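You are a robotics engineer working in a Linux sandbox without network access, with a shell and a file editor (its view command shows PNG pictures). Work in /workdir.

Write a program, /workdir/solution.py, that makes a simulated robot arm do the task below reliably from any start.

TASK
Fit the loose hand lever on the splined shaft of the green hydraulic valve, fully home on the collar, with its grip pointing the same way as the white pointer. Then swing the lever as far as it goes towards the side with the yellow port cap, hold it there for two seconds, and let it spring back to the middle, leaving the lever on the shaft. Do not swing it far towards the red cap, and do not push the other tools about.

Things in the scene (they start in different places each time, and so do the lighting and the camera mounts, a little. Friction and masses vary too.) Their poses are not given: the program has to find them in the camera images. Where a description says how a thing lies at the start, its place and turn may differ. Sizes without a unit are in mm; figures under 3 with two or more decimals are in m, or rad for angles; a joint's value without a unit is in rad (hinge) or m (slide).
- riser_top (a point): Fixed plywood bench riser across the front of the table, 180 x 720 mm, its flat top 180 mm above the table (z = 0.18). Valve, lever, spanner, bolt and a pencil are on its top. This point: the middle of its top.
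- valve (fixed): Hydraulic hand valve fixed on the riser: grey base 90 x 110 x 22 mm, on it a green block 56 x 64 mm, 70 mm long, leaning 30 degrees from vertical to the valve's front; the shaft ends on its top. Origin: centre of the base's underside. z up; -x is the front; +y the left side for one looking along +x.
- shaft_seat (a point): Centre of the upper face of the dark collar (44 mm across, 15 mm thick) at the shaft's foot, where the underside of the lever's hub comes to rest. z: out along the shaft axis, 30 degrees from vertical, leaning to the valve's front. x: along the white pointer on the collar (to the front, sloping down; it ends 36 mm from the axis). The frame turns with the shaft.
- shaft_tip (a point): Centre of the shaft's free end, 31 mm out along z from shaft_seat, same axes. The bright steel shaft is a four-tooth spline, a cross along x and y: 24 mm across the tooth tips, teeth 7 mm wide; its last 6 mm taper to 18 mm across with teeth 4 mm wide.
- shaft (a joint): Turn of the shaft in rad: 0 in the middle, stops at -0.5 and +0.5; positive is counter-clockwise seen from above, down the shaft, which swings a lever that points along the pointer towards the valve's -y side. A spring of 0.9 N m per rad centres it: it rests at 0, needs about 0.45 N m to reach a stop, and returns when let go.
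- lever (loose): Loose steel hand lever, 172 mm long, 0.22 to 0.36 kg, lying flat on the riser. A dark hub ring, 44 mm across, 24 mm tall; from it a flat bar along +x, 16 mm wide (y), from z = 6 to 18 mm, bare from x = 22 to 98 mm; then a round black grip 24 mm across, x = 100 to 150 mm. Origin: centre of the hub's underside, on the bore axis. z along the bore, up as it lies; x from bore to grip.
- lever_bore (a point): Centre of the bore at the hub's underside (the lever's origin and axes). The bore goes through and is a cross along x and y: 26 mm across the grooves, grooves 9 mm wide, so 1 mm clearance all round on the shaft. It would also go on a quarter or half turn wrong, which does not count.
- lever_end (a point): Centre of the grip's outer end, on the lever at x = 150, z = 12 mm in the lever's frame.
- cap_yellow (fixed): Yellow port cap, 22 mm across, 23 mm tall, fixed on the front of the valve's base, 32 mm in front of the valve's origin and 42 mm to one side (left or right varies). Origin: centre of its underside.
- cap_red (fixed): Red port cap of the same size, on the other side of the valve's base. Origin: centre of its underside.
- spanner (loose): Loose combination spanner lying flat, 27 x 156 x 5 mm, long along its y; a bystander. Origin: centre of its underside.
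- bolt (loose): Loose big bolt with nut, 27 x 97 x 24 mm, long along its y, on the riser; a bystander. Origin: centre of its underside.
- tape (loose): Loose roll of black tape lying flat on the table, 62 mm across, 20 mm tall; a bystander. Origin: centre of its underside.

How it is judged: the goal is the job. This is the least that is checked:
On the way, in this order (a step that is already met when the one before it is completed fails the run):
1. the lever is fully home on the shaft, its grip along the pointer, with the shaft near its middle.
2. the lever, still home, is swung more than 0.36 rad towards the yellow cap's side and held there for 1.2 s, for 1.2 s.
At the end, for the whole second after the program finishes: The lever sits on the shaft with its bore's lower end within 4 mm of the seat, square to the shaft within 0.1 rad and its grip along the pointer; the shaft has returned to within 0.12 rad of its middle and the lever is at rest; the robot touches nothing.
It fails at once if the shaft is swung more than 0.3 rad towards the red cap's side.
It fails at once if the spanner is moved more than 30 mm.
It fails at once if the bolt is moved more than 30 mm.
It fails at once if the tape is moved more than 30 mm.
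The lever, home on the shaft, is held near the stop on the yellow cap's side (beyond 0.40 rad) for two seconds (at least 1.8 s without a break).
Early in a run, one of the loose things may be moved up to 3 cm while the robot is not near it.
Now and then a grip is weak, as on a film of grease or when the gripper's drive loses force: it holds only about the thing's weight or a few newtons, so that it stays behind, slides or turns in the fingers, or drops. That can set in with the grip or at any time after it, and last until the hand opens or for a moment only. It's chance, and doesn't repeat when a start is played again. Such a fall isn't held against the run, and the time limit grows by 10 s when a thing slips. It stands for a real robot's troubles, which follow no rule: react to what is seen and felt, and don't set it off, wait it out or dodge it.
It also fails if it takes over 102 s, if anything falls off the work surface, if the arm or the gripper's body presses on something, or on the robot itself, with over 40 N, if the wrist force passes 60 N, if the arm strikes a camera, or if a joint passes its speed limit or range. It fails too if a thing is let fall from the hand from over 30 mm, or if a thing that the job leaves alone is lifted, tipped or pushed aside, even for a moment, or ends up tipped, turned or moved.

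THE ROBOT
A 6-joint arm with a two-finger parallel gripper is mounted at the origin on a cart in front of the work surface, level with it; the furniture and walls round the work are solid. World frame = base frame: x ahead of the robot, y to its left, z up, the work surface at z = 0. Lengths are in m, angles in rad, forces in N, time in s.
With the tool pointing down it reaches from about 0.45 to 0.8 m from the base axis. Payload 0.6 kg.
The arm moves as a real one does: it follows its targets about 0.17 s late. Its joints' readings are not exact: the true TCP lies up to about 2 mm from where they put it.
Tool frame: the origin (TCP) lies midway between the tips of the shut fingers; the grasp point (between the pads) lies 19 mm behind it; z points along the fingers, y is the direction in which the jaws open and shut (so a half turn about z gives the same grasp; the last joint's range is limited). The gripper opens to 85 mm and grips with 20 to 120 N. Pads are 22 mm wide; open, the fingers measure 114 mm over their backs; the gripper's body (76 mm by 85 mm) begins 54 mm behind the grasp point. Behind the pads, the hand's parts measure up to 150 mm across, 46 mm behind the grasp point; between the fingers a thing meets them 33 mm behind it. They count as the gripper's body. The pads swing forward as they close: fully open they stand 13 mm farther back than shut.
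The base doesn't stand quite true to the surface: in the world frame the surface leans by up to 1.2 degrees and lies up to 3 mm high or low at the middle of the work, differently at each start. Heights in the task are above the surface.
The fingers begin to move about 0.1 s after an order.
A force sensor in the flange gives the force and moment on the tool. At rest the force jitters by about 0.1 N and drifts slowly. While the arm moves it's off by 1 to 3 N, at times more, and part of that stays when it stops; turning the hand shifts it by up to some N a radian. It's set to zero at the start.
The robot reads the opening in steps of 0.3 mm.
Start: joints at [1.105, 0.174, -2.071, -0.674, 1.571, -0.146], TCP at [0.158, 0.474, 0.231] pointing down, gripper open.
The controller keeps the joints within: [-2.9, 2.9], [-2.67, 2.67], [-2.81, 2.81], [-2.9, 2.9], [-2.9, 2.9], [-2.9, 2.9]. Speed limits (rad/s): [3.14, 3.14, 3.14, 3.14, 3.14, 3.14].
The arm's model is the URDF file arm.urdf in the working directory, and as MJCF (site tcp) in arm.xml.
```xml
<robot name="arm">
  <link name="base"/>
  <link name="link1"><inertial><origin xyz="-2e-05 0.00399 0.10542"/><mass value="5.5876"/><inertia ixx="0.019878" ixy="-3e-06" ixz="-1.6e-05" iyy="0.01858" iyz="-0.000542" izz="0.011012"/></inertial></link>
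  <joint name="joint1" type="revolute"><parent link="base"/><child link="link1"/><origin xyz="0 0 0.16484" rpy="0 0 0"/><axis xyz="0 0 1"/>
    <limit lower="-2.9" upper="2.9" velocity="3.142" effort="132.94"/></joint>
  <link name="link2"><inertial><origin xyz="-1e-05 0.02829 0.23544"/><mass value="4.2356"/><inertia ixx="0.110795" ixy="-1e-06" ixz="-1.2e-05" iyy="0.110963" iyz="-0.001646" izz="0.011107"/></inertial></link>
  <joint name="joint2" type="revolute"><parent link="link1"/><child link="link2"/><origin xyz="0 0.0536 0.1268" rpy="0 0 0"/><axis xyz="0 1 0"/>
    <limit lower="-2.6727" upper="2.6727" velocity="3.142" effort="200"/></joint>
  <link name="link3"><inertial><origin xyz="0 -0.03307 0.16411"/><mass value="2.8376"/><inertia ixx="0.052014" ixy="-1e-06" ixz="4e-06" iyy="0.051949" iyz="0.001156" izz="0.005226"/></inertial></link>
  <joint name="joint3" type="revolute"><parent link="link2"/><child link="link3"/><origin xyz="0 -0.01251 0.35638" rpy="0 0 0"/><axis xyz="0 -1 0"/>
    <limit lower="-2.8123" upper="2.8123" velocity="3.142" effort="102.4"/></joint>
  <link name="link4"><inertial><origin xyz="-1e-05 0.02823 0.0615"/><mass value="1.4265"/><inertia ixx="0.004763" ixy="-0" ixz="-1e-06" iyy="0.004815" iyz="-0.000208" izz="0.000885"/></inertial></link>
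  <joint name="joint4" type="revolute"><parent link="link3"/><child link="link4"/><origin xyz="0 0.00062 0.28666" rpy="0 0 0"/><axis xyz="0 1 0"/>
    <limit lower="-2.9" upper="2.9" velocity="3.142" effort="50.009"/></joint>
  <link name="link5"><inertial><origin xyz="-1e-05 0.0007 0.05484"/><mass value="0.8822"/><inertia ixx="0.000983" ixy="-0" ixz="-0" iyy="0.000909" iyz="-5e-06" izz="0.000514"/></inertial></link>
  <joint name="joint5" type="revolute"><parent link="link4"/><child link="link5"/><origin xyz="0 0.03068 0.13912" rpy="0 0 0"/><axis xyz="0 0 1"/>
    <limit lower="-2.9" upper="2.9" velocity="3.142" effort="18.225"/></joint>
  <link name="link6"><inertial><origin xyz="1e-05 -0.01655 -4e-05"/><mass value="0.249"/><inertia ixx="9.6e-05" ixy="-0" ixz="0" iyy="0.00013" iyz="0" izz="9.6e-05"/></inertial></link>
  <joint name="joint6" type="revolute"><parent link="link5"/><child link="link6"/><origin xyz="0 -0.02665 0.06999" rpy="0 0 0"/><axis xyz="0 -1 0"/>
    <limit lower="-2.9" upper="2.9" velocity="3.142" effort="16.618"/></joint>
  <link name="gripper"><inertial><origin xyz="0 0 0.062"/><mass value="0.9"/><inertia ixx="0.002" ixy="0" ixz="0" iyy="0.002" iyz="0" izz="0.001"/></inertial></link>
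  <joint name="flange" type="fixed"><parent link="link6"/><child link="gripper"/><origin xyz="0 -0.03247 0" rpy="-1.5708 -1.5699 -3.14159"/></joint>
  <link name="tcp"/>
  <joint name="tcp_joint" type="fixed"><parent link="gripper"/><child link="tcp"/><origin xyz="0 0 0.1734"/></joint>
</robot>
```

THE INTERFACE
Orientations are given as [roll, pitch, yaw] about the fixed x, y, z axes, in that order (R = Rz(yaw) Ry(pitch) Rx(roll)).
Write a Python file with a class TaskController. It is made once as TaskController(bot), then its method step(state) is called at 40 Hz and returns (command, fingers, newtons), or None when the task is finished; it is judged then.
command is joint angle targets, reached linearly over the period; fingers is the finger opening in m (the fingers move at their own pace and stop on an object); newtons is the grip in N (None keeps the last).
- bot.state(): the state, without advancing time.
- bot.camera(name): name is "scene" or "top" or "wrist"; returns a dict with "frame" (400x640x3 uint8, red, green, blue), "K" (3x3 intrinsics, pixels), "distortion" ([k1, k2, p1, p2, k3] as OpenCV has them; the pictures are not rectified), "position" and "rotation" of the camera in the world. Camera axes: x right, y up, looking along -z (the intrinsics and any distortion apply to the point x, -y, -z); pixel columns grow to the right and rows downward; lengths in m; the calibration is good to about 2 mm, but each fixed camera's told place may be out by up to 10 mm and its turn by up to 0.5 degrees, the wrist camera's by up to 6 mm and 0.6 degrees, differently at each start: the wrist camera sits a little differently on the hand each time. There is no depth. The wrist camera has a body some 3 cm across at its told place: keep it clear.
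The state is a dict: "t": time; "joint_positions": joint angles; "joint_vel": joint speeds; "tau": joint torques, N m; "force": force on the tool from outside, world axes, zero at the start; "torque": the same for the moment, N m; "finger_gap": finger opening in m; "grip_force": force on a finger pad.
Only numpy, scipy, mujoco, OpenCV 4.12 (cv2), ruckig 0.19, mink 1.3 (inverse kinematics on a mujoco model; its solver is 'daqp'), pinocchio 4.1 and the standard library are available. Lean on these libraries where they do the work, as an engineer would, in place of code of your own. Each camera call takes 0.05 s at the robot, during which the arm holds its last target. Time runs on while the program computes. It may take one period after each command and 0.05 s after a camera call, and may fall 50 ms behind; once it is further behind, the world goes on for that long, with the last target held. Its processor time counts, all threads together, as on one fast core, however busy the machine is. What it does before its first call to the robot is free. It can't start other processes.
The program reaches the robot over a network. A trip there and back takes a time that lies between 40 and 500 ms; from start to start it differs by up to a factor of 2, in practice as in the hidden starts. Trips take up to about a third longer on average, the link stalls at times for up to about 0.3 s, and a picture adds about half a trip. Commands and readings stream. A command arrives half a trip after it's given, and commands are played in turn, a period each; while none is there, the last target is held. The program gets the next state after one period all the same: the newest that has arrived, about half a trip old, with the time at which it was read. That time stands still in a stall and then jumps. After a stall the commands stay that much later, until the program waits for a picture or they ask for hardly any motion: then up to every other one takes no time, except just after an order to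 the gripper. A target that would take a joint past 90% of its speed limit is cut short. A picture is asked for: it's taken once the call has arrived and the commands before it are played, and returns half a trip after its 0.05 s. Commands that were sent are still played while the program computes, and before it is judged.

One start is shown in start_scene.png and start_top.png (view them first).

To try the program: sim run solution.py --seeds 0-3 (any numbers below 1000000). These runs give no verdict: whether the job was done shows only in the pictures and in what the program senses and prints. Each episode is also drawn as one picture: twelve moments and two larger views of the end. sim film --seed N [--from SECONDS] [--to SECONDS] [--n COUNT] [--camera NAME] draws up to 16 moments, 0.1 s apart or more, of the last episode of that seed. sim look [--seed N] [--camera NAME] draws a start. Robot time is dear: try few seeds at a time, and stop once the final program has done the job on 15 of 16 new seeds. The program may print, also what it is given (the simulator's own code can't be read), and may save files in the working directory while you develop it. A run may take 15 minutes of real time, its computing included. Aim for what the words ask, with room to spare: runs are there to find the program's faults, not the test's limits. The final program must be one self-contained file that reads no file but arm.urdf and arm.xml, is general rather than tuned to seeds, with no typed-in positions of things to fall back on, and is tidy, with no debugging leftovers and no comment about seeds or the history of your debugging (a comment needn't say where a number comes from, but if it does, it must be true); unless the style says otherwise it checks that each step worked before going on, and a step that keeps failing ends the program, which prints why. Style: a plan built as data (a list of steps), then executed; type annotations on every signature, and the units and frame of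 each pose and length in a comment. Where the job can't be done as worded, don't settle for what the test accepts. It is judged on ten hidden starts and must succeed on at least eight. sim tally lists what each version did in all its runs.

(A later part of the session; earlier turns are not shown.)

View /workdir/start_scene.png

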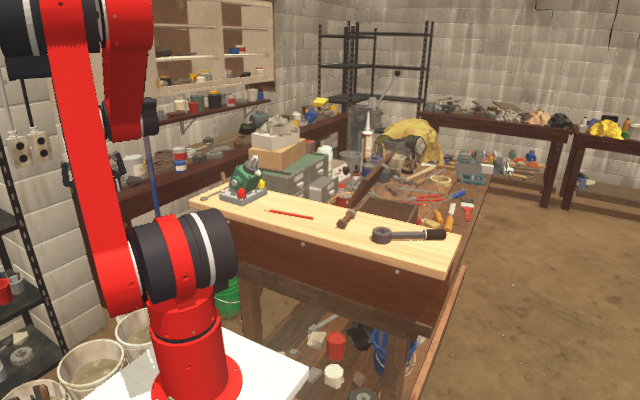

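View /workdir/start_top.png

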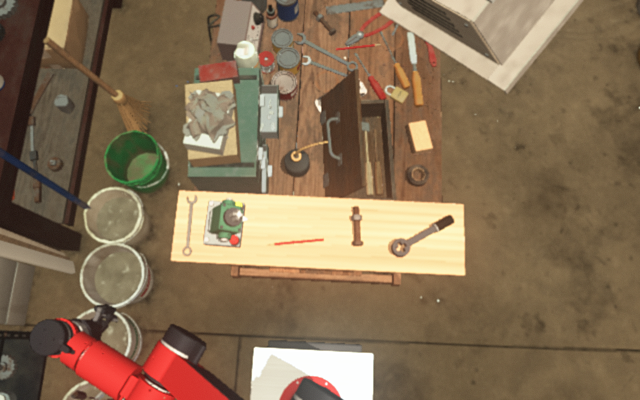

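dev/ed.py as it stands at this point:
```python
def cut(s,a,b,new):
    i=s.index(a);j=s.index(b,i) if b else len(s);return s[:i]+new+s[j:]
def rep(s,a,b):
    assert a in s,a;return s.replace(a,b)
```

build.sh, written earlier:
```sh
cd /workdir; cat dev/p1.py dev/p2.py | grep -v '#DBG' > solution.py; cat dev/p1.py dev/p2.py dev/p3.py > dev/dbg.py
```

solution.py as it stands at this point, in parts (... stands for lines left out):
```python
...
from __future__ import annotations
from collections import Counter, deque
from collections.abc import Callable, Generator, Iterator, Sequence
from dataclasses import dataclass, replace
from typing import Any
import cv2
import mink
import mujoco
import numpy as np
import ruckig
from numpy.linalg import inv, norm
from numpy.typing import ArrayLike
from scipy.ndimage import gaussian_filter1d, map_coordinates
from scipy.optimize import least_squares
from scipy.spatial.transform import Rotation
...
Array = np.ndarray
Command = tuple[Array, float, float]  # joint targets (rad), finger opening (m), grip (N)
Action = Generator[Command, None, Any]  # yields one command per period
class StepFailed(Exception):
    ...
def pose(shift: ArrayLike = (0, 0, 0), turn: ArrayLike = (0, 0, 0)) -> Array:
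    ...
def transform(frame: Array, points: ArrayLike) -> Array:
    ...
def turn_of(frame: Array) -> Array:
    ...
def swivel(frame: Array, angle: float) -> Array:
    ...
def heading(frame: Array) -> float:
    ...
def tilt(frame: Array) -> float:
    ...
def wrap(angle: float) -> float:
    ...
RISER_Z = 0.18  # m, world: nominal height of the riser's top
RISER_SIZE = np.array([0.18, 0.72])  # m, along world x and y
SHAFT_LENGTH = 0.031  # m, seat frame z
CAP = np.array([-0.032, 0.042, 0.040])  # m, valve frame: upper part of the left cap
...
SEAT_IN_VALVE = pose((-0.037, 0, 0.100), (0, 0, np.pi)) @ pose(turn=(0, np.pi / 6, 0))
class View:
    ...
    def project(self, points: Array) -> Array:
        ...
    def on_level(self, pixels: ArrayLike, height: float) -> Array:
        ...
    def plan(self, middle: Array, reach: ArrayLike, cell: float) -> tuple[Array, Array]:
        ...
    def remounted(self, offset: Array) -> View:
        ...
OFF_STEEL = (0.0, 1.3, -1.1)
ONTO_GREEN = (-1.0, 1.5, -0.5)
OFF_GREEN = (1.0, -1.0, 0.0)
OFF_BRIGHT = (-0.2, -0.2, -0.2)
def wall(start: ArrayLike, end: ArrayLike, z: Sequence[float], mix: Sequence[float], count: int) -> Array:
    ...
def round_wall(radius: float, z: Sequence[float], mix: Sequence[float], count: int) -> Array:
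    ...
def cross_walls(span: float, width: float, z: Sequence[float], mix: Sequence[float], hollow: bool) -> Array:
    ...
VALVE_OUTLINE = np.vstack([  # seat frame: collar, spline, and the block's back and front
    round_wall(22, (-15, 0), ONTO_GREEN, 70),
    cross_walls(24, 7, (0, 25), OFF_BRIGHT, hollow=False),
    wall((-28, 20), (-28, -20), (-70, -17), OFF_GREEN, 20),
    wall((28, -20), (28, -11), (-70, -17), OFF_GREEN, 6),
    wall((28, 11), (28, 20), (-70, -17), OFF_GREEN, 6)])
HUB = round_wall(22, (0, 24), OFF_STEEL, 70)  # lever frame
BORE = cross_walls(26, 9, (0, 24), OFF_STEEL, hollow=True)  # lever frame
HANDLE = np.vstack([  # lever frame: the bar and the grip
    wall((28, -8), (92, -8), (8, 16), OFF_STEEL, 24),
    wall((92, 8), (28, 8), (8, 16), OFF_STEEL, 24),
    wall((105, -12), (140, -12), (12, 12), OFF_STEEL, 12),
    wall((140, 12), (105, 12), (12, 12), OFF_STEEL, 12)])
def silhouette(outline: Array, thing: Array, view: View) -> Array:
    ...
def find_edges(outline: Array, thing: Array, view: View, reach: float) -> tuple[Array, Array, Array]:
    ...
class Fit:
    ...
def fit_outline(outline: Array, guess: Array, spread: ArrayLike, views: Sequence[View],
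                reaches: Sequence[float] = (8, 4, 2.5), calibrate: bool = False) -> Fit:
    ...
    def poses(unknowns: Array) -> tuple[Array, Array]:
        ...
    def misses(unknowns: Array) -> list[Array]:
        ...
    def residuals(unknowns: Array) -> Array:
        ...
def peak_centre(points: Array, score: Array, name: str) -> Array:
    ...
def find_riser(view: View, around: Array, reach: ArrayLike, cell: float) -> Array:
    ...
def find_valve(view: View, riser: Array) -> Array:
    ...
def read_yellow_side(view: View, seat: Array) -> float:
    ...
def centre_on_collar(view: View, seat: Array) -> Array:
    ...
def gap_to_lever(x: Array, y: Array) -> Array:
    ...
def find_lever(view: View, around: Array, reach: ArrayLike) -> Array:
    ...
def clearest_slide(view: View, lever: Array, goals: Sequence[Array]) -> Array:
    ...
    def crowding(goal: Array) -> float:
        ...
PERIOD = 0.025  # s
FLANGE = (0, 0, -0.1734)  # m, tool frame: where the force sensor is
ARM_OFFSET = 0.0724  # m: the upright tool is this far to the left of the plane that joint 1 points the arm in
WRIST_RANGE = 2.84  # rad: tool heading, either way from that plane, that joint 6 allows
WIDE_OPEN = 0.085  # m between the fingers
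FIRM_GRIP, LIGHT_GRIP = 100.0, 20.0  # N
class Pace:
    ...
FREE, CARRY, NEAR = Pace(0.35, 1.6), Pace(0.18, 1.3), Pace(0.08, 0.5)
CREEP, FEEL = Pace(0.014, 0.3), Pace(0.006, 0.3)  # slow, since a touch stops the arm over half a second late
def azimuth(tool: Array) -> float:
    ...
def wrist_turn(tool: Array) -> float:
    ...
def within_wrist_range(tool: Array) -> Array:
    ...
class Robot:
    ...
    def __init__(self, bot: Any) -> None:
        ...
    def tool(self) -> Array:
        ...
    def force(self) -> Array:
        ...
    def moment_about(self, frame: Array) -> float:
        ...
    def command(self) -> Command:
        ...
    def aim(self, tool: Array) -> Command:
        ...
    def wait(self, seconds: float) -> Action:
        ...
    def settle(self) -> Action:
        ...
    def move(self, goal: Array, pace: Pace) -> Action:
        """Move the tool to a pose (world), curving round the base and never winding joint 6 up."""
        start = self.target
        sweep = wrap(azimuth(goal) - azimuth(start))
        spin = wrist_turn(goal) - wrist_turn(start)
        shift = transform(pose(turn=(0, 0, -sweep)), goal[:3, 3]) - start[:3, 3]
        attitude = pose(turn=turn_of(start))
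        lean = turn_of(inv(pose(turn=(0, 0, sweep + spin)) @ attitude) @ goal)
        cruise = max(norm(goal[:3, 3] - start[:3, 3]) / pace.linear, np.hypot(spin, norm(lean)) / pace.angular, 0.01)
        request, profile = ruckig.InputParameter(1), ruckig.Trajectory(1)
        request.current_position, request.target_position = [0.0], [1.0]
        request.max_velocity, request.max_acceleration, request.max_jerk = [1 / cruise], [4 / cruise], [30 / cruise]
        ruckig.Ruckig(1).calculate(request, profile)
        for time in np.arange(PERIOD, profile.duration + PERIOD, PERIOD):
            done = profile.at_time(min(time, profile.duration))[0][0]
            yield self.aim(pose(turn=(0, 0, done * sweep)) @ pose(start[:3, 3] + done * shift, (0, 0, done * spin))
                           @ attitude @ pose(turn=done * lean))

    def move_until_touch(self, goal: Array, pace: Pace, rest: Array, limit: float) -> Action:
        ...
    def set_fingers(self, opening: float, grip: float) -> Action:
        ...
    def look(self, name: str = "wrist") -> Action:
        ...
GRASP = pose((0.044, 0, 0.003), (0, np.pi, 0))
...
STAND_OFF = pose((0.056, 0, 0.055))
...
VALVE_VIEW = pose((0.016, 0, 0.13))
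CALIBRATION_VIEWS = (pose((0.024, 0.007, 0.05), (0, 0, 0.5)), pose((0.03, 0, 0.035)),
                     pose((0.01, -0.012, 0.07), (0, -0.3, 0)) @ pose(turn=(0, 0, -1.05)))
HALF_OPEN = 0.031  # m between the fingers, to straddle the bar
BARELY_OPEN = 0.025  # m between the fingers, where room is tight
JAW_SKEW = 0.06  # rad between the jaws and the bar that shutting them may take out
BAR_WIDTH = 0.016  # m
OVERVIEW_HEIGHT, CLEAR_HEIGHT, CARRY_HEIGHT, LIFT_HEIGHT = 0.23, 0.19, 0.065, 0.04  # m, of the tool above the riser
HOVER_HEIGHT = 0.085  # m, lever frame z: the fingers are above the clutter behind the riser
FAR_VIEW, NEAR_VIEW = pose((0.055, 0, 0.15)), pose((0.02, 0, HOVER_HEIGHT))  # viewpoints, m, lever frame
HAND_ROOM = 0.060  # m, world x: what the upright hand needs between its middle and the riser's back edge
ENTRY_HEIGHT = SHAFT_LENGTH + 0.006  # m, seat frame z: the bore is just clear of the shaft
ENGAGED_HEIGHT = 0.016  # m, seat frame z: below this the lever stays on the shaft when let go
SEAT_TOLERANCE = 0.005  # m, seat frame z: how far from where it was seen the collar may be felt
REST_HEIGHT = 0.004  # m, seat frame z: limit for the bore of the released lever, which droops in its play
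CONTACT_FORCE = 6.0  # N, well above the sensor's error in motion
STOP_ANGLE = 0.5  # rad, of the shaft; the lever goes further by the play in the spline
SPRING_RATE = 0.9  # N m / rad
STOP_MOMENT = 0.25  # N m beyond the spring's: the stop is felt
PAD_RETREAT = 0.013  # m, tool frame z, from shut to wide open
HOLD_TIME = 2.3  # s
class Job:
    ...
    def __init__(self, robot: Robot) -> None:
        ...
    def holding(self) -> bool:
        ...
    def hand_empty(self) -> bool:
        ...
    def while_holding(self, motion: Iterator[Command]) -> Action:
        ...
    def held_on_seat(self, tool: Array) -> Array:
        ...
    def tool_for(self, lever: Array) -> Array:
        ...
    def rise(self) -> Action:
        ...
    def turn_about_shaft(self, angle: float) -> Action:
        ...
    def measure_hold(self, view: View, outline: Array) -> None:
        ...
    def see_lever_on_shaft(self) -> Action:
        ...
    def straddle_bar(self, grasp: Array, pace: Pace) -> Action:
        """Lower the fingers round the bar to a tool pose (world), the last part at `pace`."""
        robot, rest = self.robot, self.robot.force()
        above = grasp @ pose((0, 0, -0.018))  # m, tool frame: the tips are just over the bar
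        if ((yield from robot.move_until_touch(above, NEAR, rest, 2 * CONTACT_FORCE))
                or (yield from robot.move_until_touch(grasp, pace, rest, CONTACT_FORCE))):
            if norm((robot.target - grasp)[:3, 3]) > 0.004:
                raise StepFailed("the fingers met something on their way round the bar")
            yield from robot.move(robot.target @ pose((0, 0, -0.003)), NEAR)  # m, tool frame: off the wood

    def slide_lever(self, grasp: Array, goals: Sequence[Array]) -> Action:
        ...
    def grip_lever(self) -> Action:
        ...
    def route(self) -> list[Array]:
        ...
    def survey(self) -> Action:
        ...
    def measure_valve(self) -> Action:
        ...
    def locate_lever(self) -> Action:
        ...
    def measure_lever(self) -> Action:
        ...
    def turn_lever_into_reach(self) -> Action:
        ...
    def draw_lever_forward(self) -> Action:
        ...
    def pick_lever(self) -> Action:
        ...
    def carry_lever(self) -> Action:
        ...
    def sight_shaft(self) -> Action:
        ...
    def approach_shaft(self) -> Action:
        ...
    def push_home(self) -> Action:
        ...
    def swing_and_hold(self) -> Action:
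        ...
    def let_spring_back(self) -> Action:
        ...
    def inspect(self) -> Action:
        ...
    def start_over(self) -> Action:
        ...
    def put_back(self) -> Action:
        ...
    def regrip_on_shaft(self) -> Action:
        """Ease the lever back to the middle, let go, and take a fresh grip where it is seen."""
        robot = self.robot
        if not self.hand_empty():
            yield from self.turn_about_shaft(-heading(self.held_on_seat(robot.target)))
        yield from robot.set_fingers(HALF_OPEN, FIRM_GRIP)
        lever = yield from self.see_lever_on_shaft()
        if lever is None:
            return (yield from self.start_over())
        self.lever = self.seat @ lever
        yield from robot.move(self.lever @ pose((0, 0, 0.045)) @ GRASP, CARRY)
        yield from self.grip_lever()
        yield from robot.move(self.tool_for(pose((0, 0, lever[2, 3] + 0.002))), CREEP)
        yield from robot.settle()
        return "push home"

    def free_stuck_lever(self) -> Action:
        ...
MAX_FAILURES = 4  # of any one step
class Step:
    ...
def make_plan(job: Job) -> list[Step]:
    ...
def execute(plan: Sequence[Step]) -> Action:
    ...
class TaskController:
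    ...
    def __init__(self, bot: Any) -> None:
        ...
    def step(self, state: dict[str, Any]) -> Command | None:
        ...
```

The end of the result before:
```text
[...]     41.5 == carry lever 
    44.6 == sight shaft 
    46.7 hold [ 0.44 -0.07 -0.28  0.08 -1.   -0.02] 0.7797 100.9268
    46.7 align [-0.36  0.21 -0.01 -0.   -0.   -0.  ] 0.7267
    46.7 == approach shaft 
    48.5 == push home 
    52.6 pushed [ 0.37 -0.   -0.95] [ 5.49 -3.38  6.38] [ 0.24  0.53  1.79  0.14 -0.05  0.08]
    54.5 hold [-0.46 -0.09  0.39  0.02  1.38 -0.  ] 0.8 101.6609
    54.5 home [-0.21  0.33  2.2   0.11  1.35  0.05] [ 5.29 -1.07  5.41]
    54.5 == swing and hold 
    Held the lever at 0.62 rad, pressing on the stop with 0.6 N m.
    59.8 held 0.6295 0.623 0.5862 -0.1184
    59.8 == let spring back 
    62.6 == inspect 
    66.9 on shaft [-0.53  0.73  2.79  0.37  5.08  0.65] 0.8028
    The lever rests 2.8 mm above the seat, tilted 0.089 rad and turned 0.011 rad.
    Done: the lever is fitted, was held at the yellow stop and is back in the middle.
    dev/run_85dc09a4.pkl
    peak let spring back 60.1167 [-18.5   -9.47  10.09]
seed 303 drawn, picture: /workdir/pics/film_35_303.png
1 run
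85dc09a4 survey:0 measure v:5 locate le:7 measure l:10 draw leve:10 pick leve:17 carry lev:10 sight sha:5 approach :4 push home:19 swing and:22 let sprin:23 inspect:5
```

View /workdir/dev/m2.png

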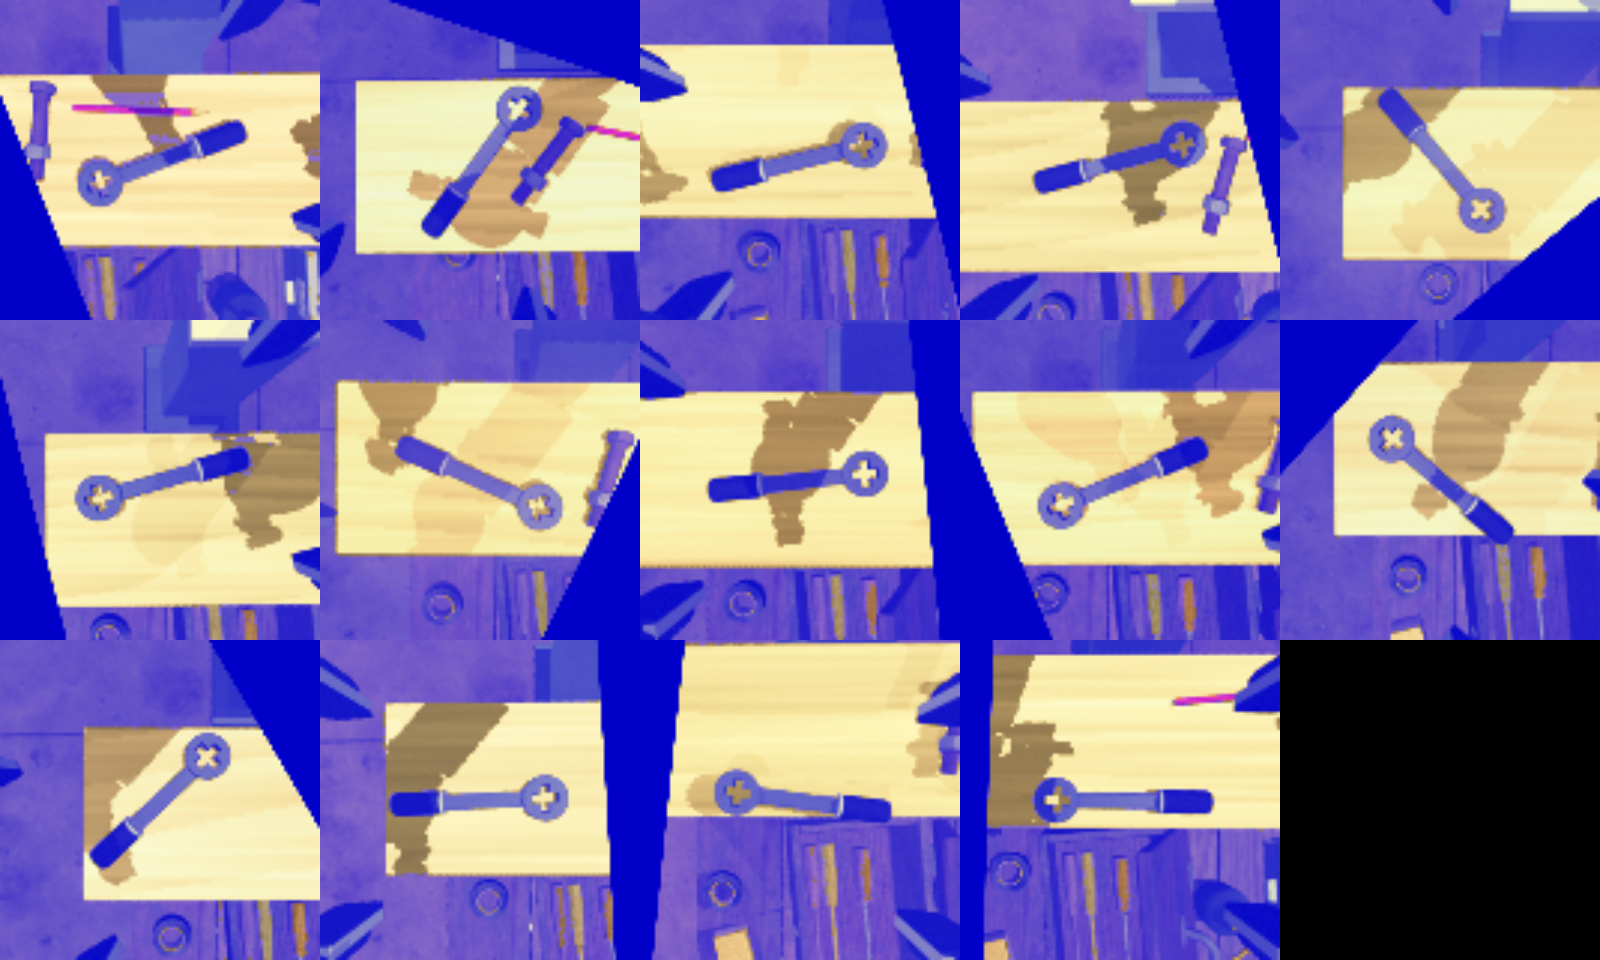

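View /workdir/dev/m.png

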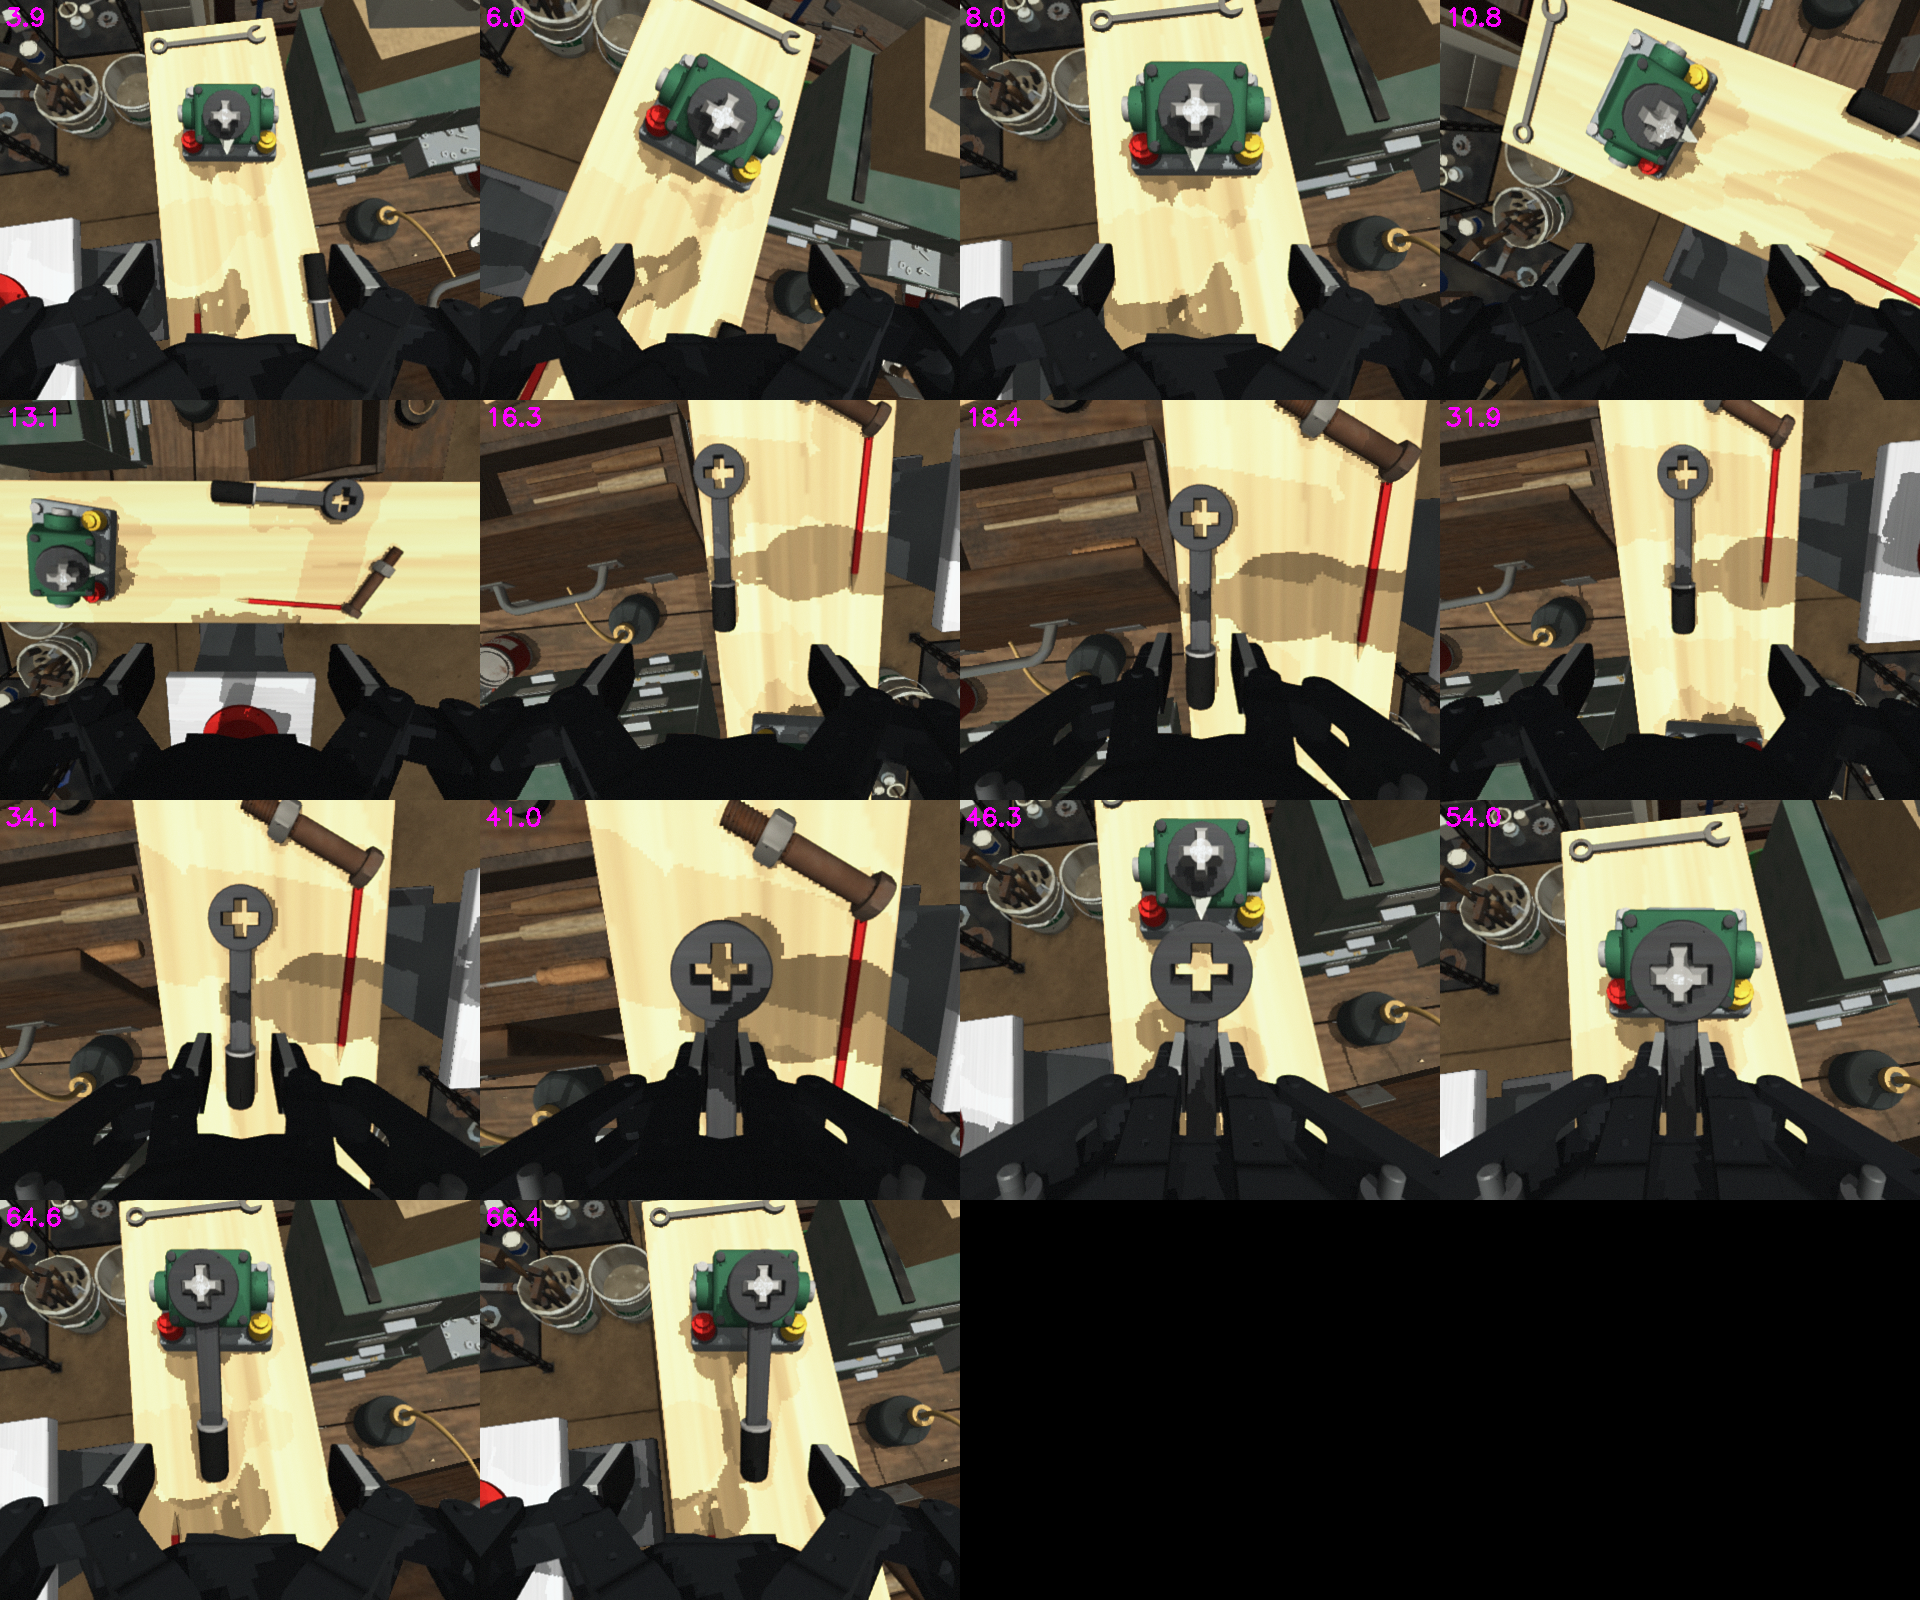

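```bash
cd /workdir/dev; python3 - <<'E'
from ed import *
s=open('p2.py').read()
s=rep(s,"        cruise = max(norm(goal[:3, 3] - start[:3, 3]) / pace.linear, np.hypot(spin, norm(lean)) / pace.angular, 0.01)","        turning = np.hypot(spin, 2 * norm(lean))  # rad; leaning the tool turns the joints about twice as far\n        cruise = max(norm(goal[:3, 3] - start[:3, 3]) / pace.linear, turning / pace.angular, 0.01)  # s")
s=rep(s,"        robot, rest = self.robot, self.robot.force()\n","        yield from self.robot.settle()\n        robot, rest = self.robot, self.robot.force()\n")
s=rep(s,"        start = self.target\n","        start = self.target  # tool pose, world\n")
s=rep(s,"- start[:3, 3]\n","- start[:3, 3]  # m, world, before the sweep\n")
s=rep(s,"pose((0, 0, 0.045)) @ GRASP, CARRY)","pose((0, 0, 0.045)) @ GRASP, CARRY)  # m, lever frame")
s=rep(s,"+ 0.002))), CREEP)","+ 0.002))), CREEP)  # m, seat frame")
open('p2.py','w').write(s)
E
cd ..; sh dev/build.sh; awk 'length>120' solution.py; grep -n -i -e seed -e DBG -e 'log(' -e SHOTS solution.py; python3 - <<'E'
import ast,re
src=open('/workdir/solution.py').read();t=ast.parse(src)
for n in ast.walk(t):
    if isinstance(n,ast.FunctionDef):
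        if n.returns is None or any(a.annotation is None and a.arg!='self' for a in n.args.args): print('unannotated',n.name)
        if len(re.findall(r'\b'+n.name+r'\b',src))<2: print('unused',n.name)
for w in set(re.findall(r'\b[A-Z_]{4,}\b',src)):
    if src.count(w)<2 and 'cv2.'+w not in src: print('unused',w)
E
md5sum solution.py; sim run solution.py --seeds 400-407 | grep -v -e printed -e drawn
```

```text
411abcdbe6089d4e0539a65a2972e6d3  solution.py
seed 400: ran (53.65 s, 0.63 s of it while the program computed)
  peaks (forces smoothed over 0.04 s; joint_speed as a share of its limit): {'wrist_N': 13.83, 'joint_speed': 0.51}
    Held the lever at 0.64 rad, pressing on the stop with 0.7 N m.
    The lever rests 2.3 mm above the seat, tilted 0.073 rad and turned -0.013 rad.
    Done: the lever is fitted, was held at the yellow stop and is back in the middle.
seed 401: ran (53.36 s, 0.76 s of it while the program computed)
  peaks (forces smoothed over 0.04 s; joint_speed as a share of its limit): {'wrist_N': 14.64, 'joint_speed': 0.51}
    Held the lever at 0.63 rad, pressing on the stop with 0.8 N m.
    The lever rests 2.3 mm above the seat, tilted 0.096 rad and turned -0.012 rad.
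    Done: the lever is fitted, was held at the yellow stop and is back in the middle.
seed 402: stopped at 122.01 s: out of time (122.01 s, 1.38 s of it while the program computed)
  peaks (forces smoothed over 0.04 s; joint_speed as a share of its limit): {'wrist_N': 22.25, 'joint_speed': 0.51}
    Step 'sight shaft' failed: the lever does not lie in the hand as it was gripped.
    Step 'pick lever' failed: the lever does not lie in the hand as it was gripped.
    Held the lever at 0.64 rad, pressing on the stop with 1.0 N m.
seed 403: ran (55.36 s, 0.72 s of it while the program computed)
  peaks (forces smoothed over 0.04 s; joint_speed as a share of its limit): {'wrist_N': 16.08, 'joint_speed': 0.51}
    Held the lever at 0.64 rad, pressing on the stop with 0.9 N m.
    The lever rests 2.3 mm above the seat, tilted 0.072 rad and turned -0.016 rad.
    Done: the lever is fitted, was held at the yellow stop and is back in the middle.
seed 404: ran (55.58 s, 0.64 s of it while the program computed)
  peaks (forces smoothed over 0.04 s; joint_speed as a share of its limit): {'wrist_N': 15.97, 'joint_speed': 0.51}
    Held the lever at 0.65 rad, pressing on the stop with 1.0 N m.
    The lever rests 1.8 mm above the seat, tilted 0.079 rad and turned -0.015 rad.
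    Done: the lever is fitted, was held at the yellow stop and is back in the middle.
seed 405: ran (57.4 s, 0.6 s of it while the program computed)
  peaks (forces smoothed over 0.04 s; joint_speed as a share of its limit): {'wrist_N': 15.71, 'joint_speed': 0.5}
    Held the lever at 0.66 rad, pressing on the stop with 1.1 N m.
    The lever rests 1.8 mm above the seat, tilted 0.094 rad and turned -0.020 rad.
    Done: the lever is fitted, was held at the yellow stop and is back in the middle.
seed 406: ran (53.49 s, 0.74 s of it while the program computed)
  peaks (forces smoothed over 0.04 s; joint_speed as a share of its limit): {'wrist_N': 12.87, 'joint_speed': 0.51}
    Held the lever at 0.64 rad, pressing on the stop with 0.8 N m.
    The lever rests 2.6 mm above the seat, tilted 0.097 rad and turned -0.014 rad.
    Done: the lever is fitted, was held at the yellow stop and is back in the middle.
seed 407: ran (70.23 s, 0.73 s of it while the program computed)
  peaks (forces smoothed over 0.04 s; joint_speed as a share of its limit): {'wrist_N': 16.2, 'joint_speed': 0.51}
    Held the lever at 0.64 rad, pressing on the stop with 0.8 N m.
    The lever rests 1.7 mm above the seat, tilted 0.070 rad and turned -0.015 rad.
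    Done: the lever is fitted, was held at the yellow stop and is back in the middle.
8 run
```

```bash
cd /workdir; cp pics/film_*_402.png dev/m.png; f=$(sim film --seed 402 --from 20 --to 110 --n 16 --camera wrist | sed 's/picture: //'); cp $f dev/m2.png
```

View /workdir/dev/m2.png

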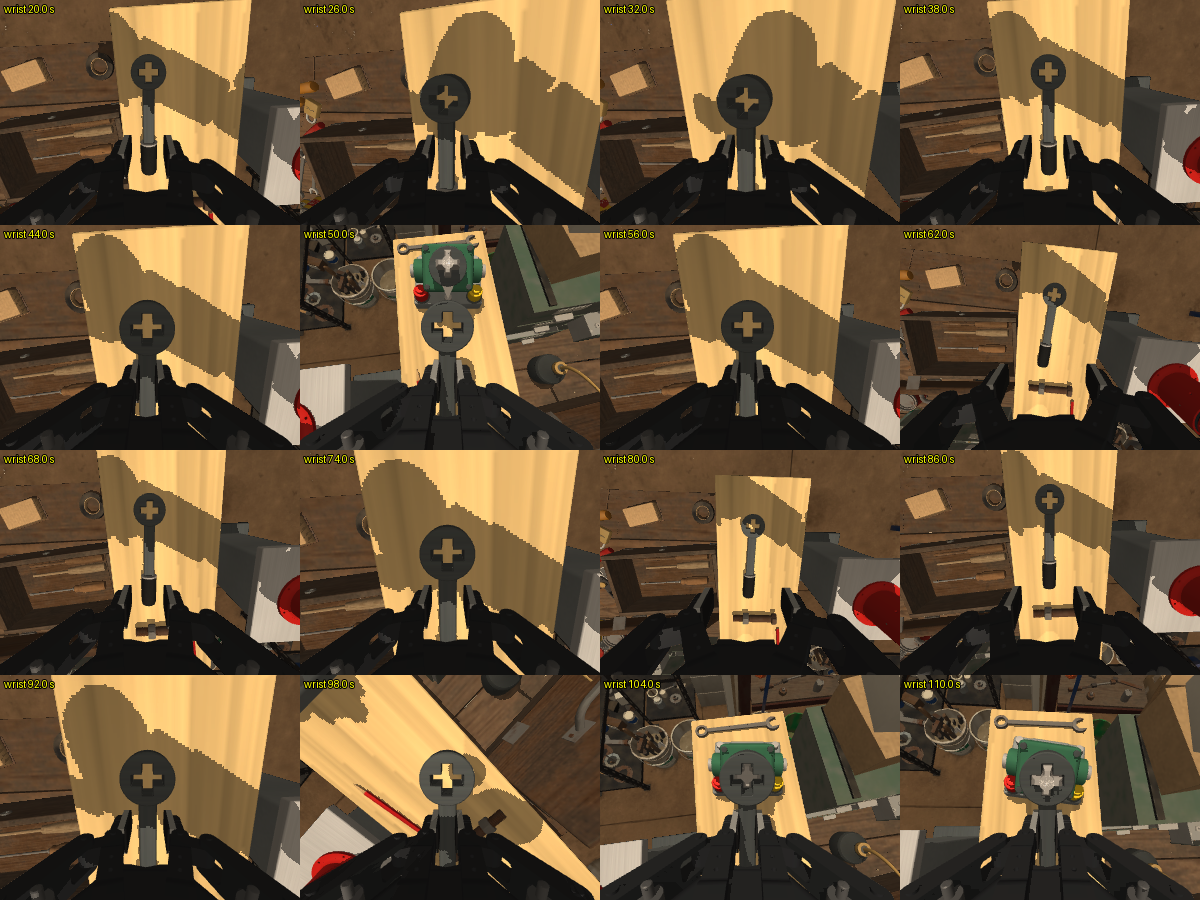

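```bash
cd /workdir; sim run solution.py --seeds 408-415 | grep -v -e printed -e drawn; md5sum solution.py; python3 -c "
import cv2,glob,numpy as np
ims=[]
for s in range(400,416):
    m=cv2.imread(glob.glob(f'pics/film_*_{s}.png')[0]);c=lambda x,y:cv2.resize(m[y+85:y+155,x+80:x+225],(290,140),interpolation=cv2.INTER_CUBIC)
    ims.append(cv2.putText(np.hstack([np.vstack([c(0,0),c(900,450)]),cv2.resize(m[675:1125,140:460],(200,280))]),str(s),(3,20),0,.7,(255,0,255),2))
cv2.imwrite('dev/m.png',np.vstack([np.hstack(ims[i:i+4]) for i in range(0,16,4)]))"
```

View /workdir/dev/m.png

```text
seed 408: ran (57.53 s, 0.6 s of it while the program computed)
  peaks (forces smoothed over 0.04 s; joint_speed as a share of its limit): {'wrist_N': 22.02, 'joint_speed': 0.51}
    Held the lever at 0.64 rad, pressing on the stop with 0.9 N m.
    The lever rests 2.3 mm above the seat, tilted 0.092 rad and turned 0.014 rad.
    Done: the lever is fitted, was held at the yellow stop and is back in the middle.
seed 409: ran (78.58 s, 0.78 s of it while the program computed)
  peaks (forces smoothed over 0.04 s; joint_speed as a share of its limit): {'wrist_N': 13.66, 'joint_speed': 0.51}
    Held the lever at 0.64 rad, pressing on the stop with 0.8 N m.
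    The lever rests 2.9 mm above the seat, tilted 0.089 rad and turned 0.014 rad.
    Done: the lever is fitted, was held at the yellow stop and is back in the middle.
seed 410: ran (56.48 s, 0.73 s of it while the program computed)
  peaks (forces smoothed over 0.04 s; joint_speed as a share of its limit): {'wrist_N': 17.89, 'joint_speed': 0.51}
    Held the lever at 0.65 rad, pressing on the stop with 0.7 N m.
    The lever rests 3.1 mm above the seat, tilted 0.073 rad and turned -0.017 rad.
    Done: the lever is fitted, was held at the yellow stop and is back in the middle.
seed 411: ran (53.44 s, 0.65 s of it while the program computed)
  peaks (forces smoothed over 0.04 s; joint_speed as a share of its limit): {'wrist_N': 21.89, 'joint_speed': 0.51}
    Held the lever at 0.63 rad, pressing on the stop with 0.9 N m.
    The lever rests 2.9 mm above the seat, tilted 0.083 rad and turned 0.014 rad.
    Done: the lever is fitted, was held at the yellow stop and is back in the middle.
seed 412: ran (57.28 s, 0.62 s of it while the program computed)
  peaks (forces smoothed over 0.04 s; joint_speed as a share of its limit): {'wrist_N': 20.89, 'joint_speed': 0.51}
    Held the lever at 0.64 rad, pressing on the stop with 0.8 N m.
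    The lever rests 2.5 mm above the seat, tilted 0.092 rad and turned 0.013 rad.
    Done: the lever is fitted, was held at the yellow stop and is back in the middle.
seed 413: ran (51.52 s, 0.74 s of it while the program computed)
  peaks (forces smoothed over 0.04 s; joint_speed as a share of its limit): {'wrist_N': 20.15, 'joint_speed': 0.51}
    Held the lever at 0.62 rad, pressing on the stop with 0.7 N m.
    The lever rests 2.6 mm above the seat, tilted 0.096 rad and turned 0.009 rad.
    Done: the lever is fitted, was held at the yellow stop and is back in the middle.
seed 414: ran (56.49 s, 0.62 s of it while the program computed)
  peaks (forces smoothed over 0.04 s; joint_speed as a share of its limit): {'wrist_N': 18.63, 'joint_speed': 0.51}
    Held the lever at 0.65 rad, pressing on the stop with 0.9 N m.
    The lever rests 2.5 mm above the seat, tilted 0.083 rad and turned -0.013 rad.
    Done: the lever is fitted, was held at the yellow stop and is back in the middle.
seed 415: ran (50.99 s, 0.62 s of it while the program computed)
  peaks (forces smoothed over 0.04 s; joint_speed as a share of its limit): {'wrist_N': 19.52, 'joint_speed': 0.51}
    Held the lever at 0.63 rad, pressing on the stop with 0.7 N m.
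    The lever rests 1.7 mm above the seat, tilted 0.076 rad and turned 0.013 rad.
    Done: the lever is fitted, was held at the yellow stop and is back in the middle.
8 run
411abcdbe6089d4e0539a65a2972e6d3  solution.py
```

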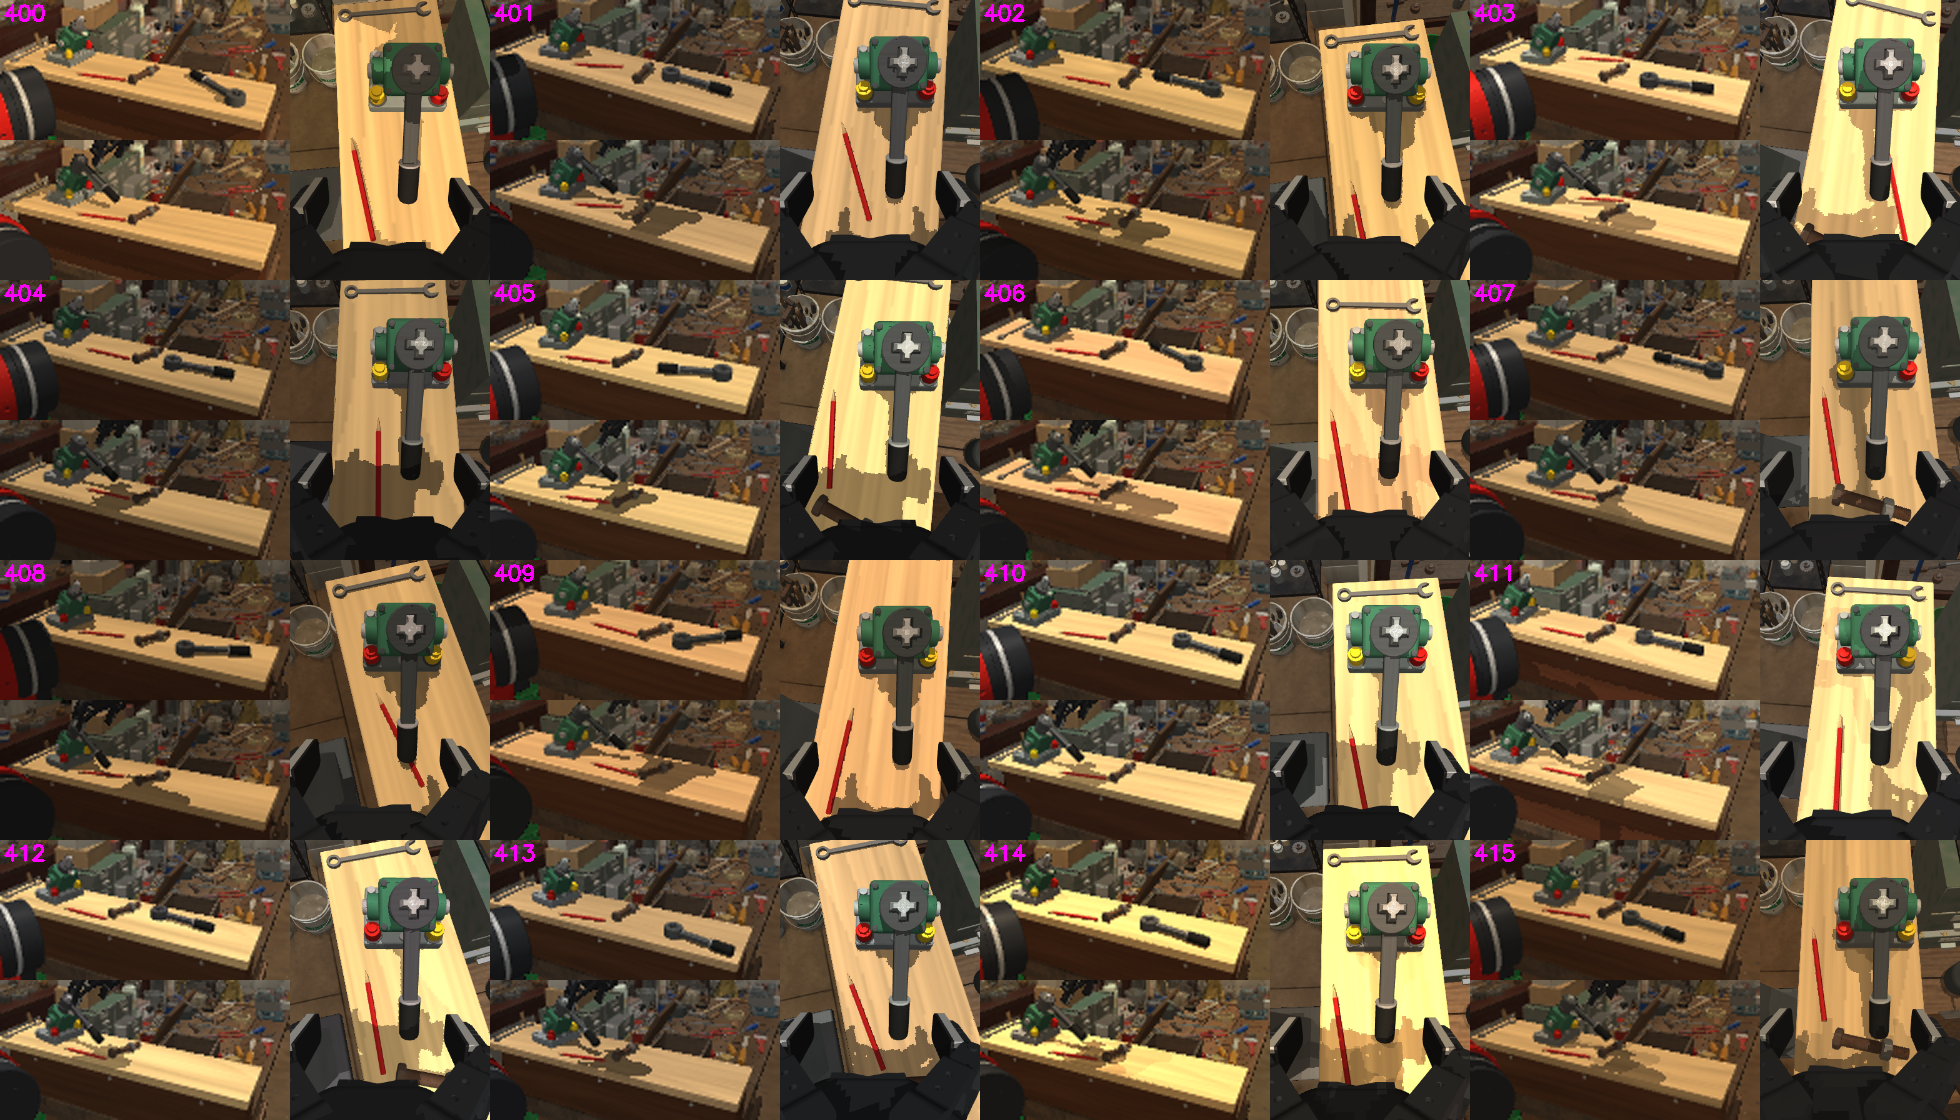

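```bash
cd /workdir; sim tally | cut -c1-220 | tail -50
```

```text
versions 1-3: 5 runs
version 4, dev/dbg.py: 4 runs, on seeds 2,34,60,71; peak wrist force 18 N, highest fall 0 mm, largest shift of a thing to be left alone 0 mm
version 5, dev/dbg.py: 2 runs, on seeds 2,52; peak wrist force 25 N, highest fall 0 mm, largest shift of a thing to be left alone 0 mm
version 6, dev/faultA.py: 1 runs, on seeds 6; peak wrist force 21 N, highest fall 40 mm, largest shift of a thing to be left alone 0 mm
version 7, dev/faultB.py: 1 runs, on seeds 37; peak wrist force 22 N, highest fall 0 mm, largest shift of a thing to be left alone 0 mm
version 8, dev/dbg.py: 4 runs, on seeds 100-103; peak wrist force 21 N, highest fall 0 mm, largest shift of a thing to be left alone 0 mm
version 9, solution.py: 6 runs, on seeds 200-205; peak wrist force 20 N, highest fall 0 mm, largest shift of a thing to be left alone 0 mm
version 10, dev/dbg.py: 1 runs, on seeds 200; peak wrist force 21 N, highest fall 0 mm, largest shift of a thing to be left alone 0 mm
version 11, dev/side.py: 1 runs, on seeds 202; peak wrist force 16 N, highest fall 0 mm, largest shift of a thing to be left alone 0 mm
version 12, dev/side.py: 1 runs, on seeds 202; peak wrist force 16 N, highest fall 0 mm, largest shift of a thing to be left alone 0 mm
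version 13, solution.py: 8 runs, on seeds 300-307; peak wrist force 61 N, highest fall 13 mm, largest shift of a thing to be left alone 0 mm
version 14, dev/dbg.py: 1 runs, on seeds 303; peak wrist force 25 N, highest fall 0 mm, largest shift of a thing to be left alone 0 mm
version 15, solution.py as it stands: 16 runs, on seeds 400-415; peak wrist force 22 N, highest fall 0 mm, largest shift of a thing to be left alone 0 mm
```

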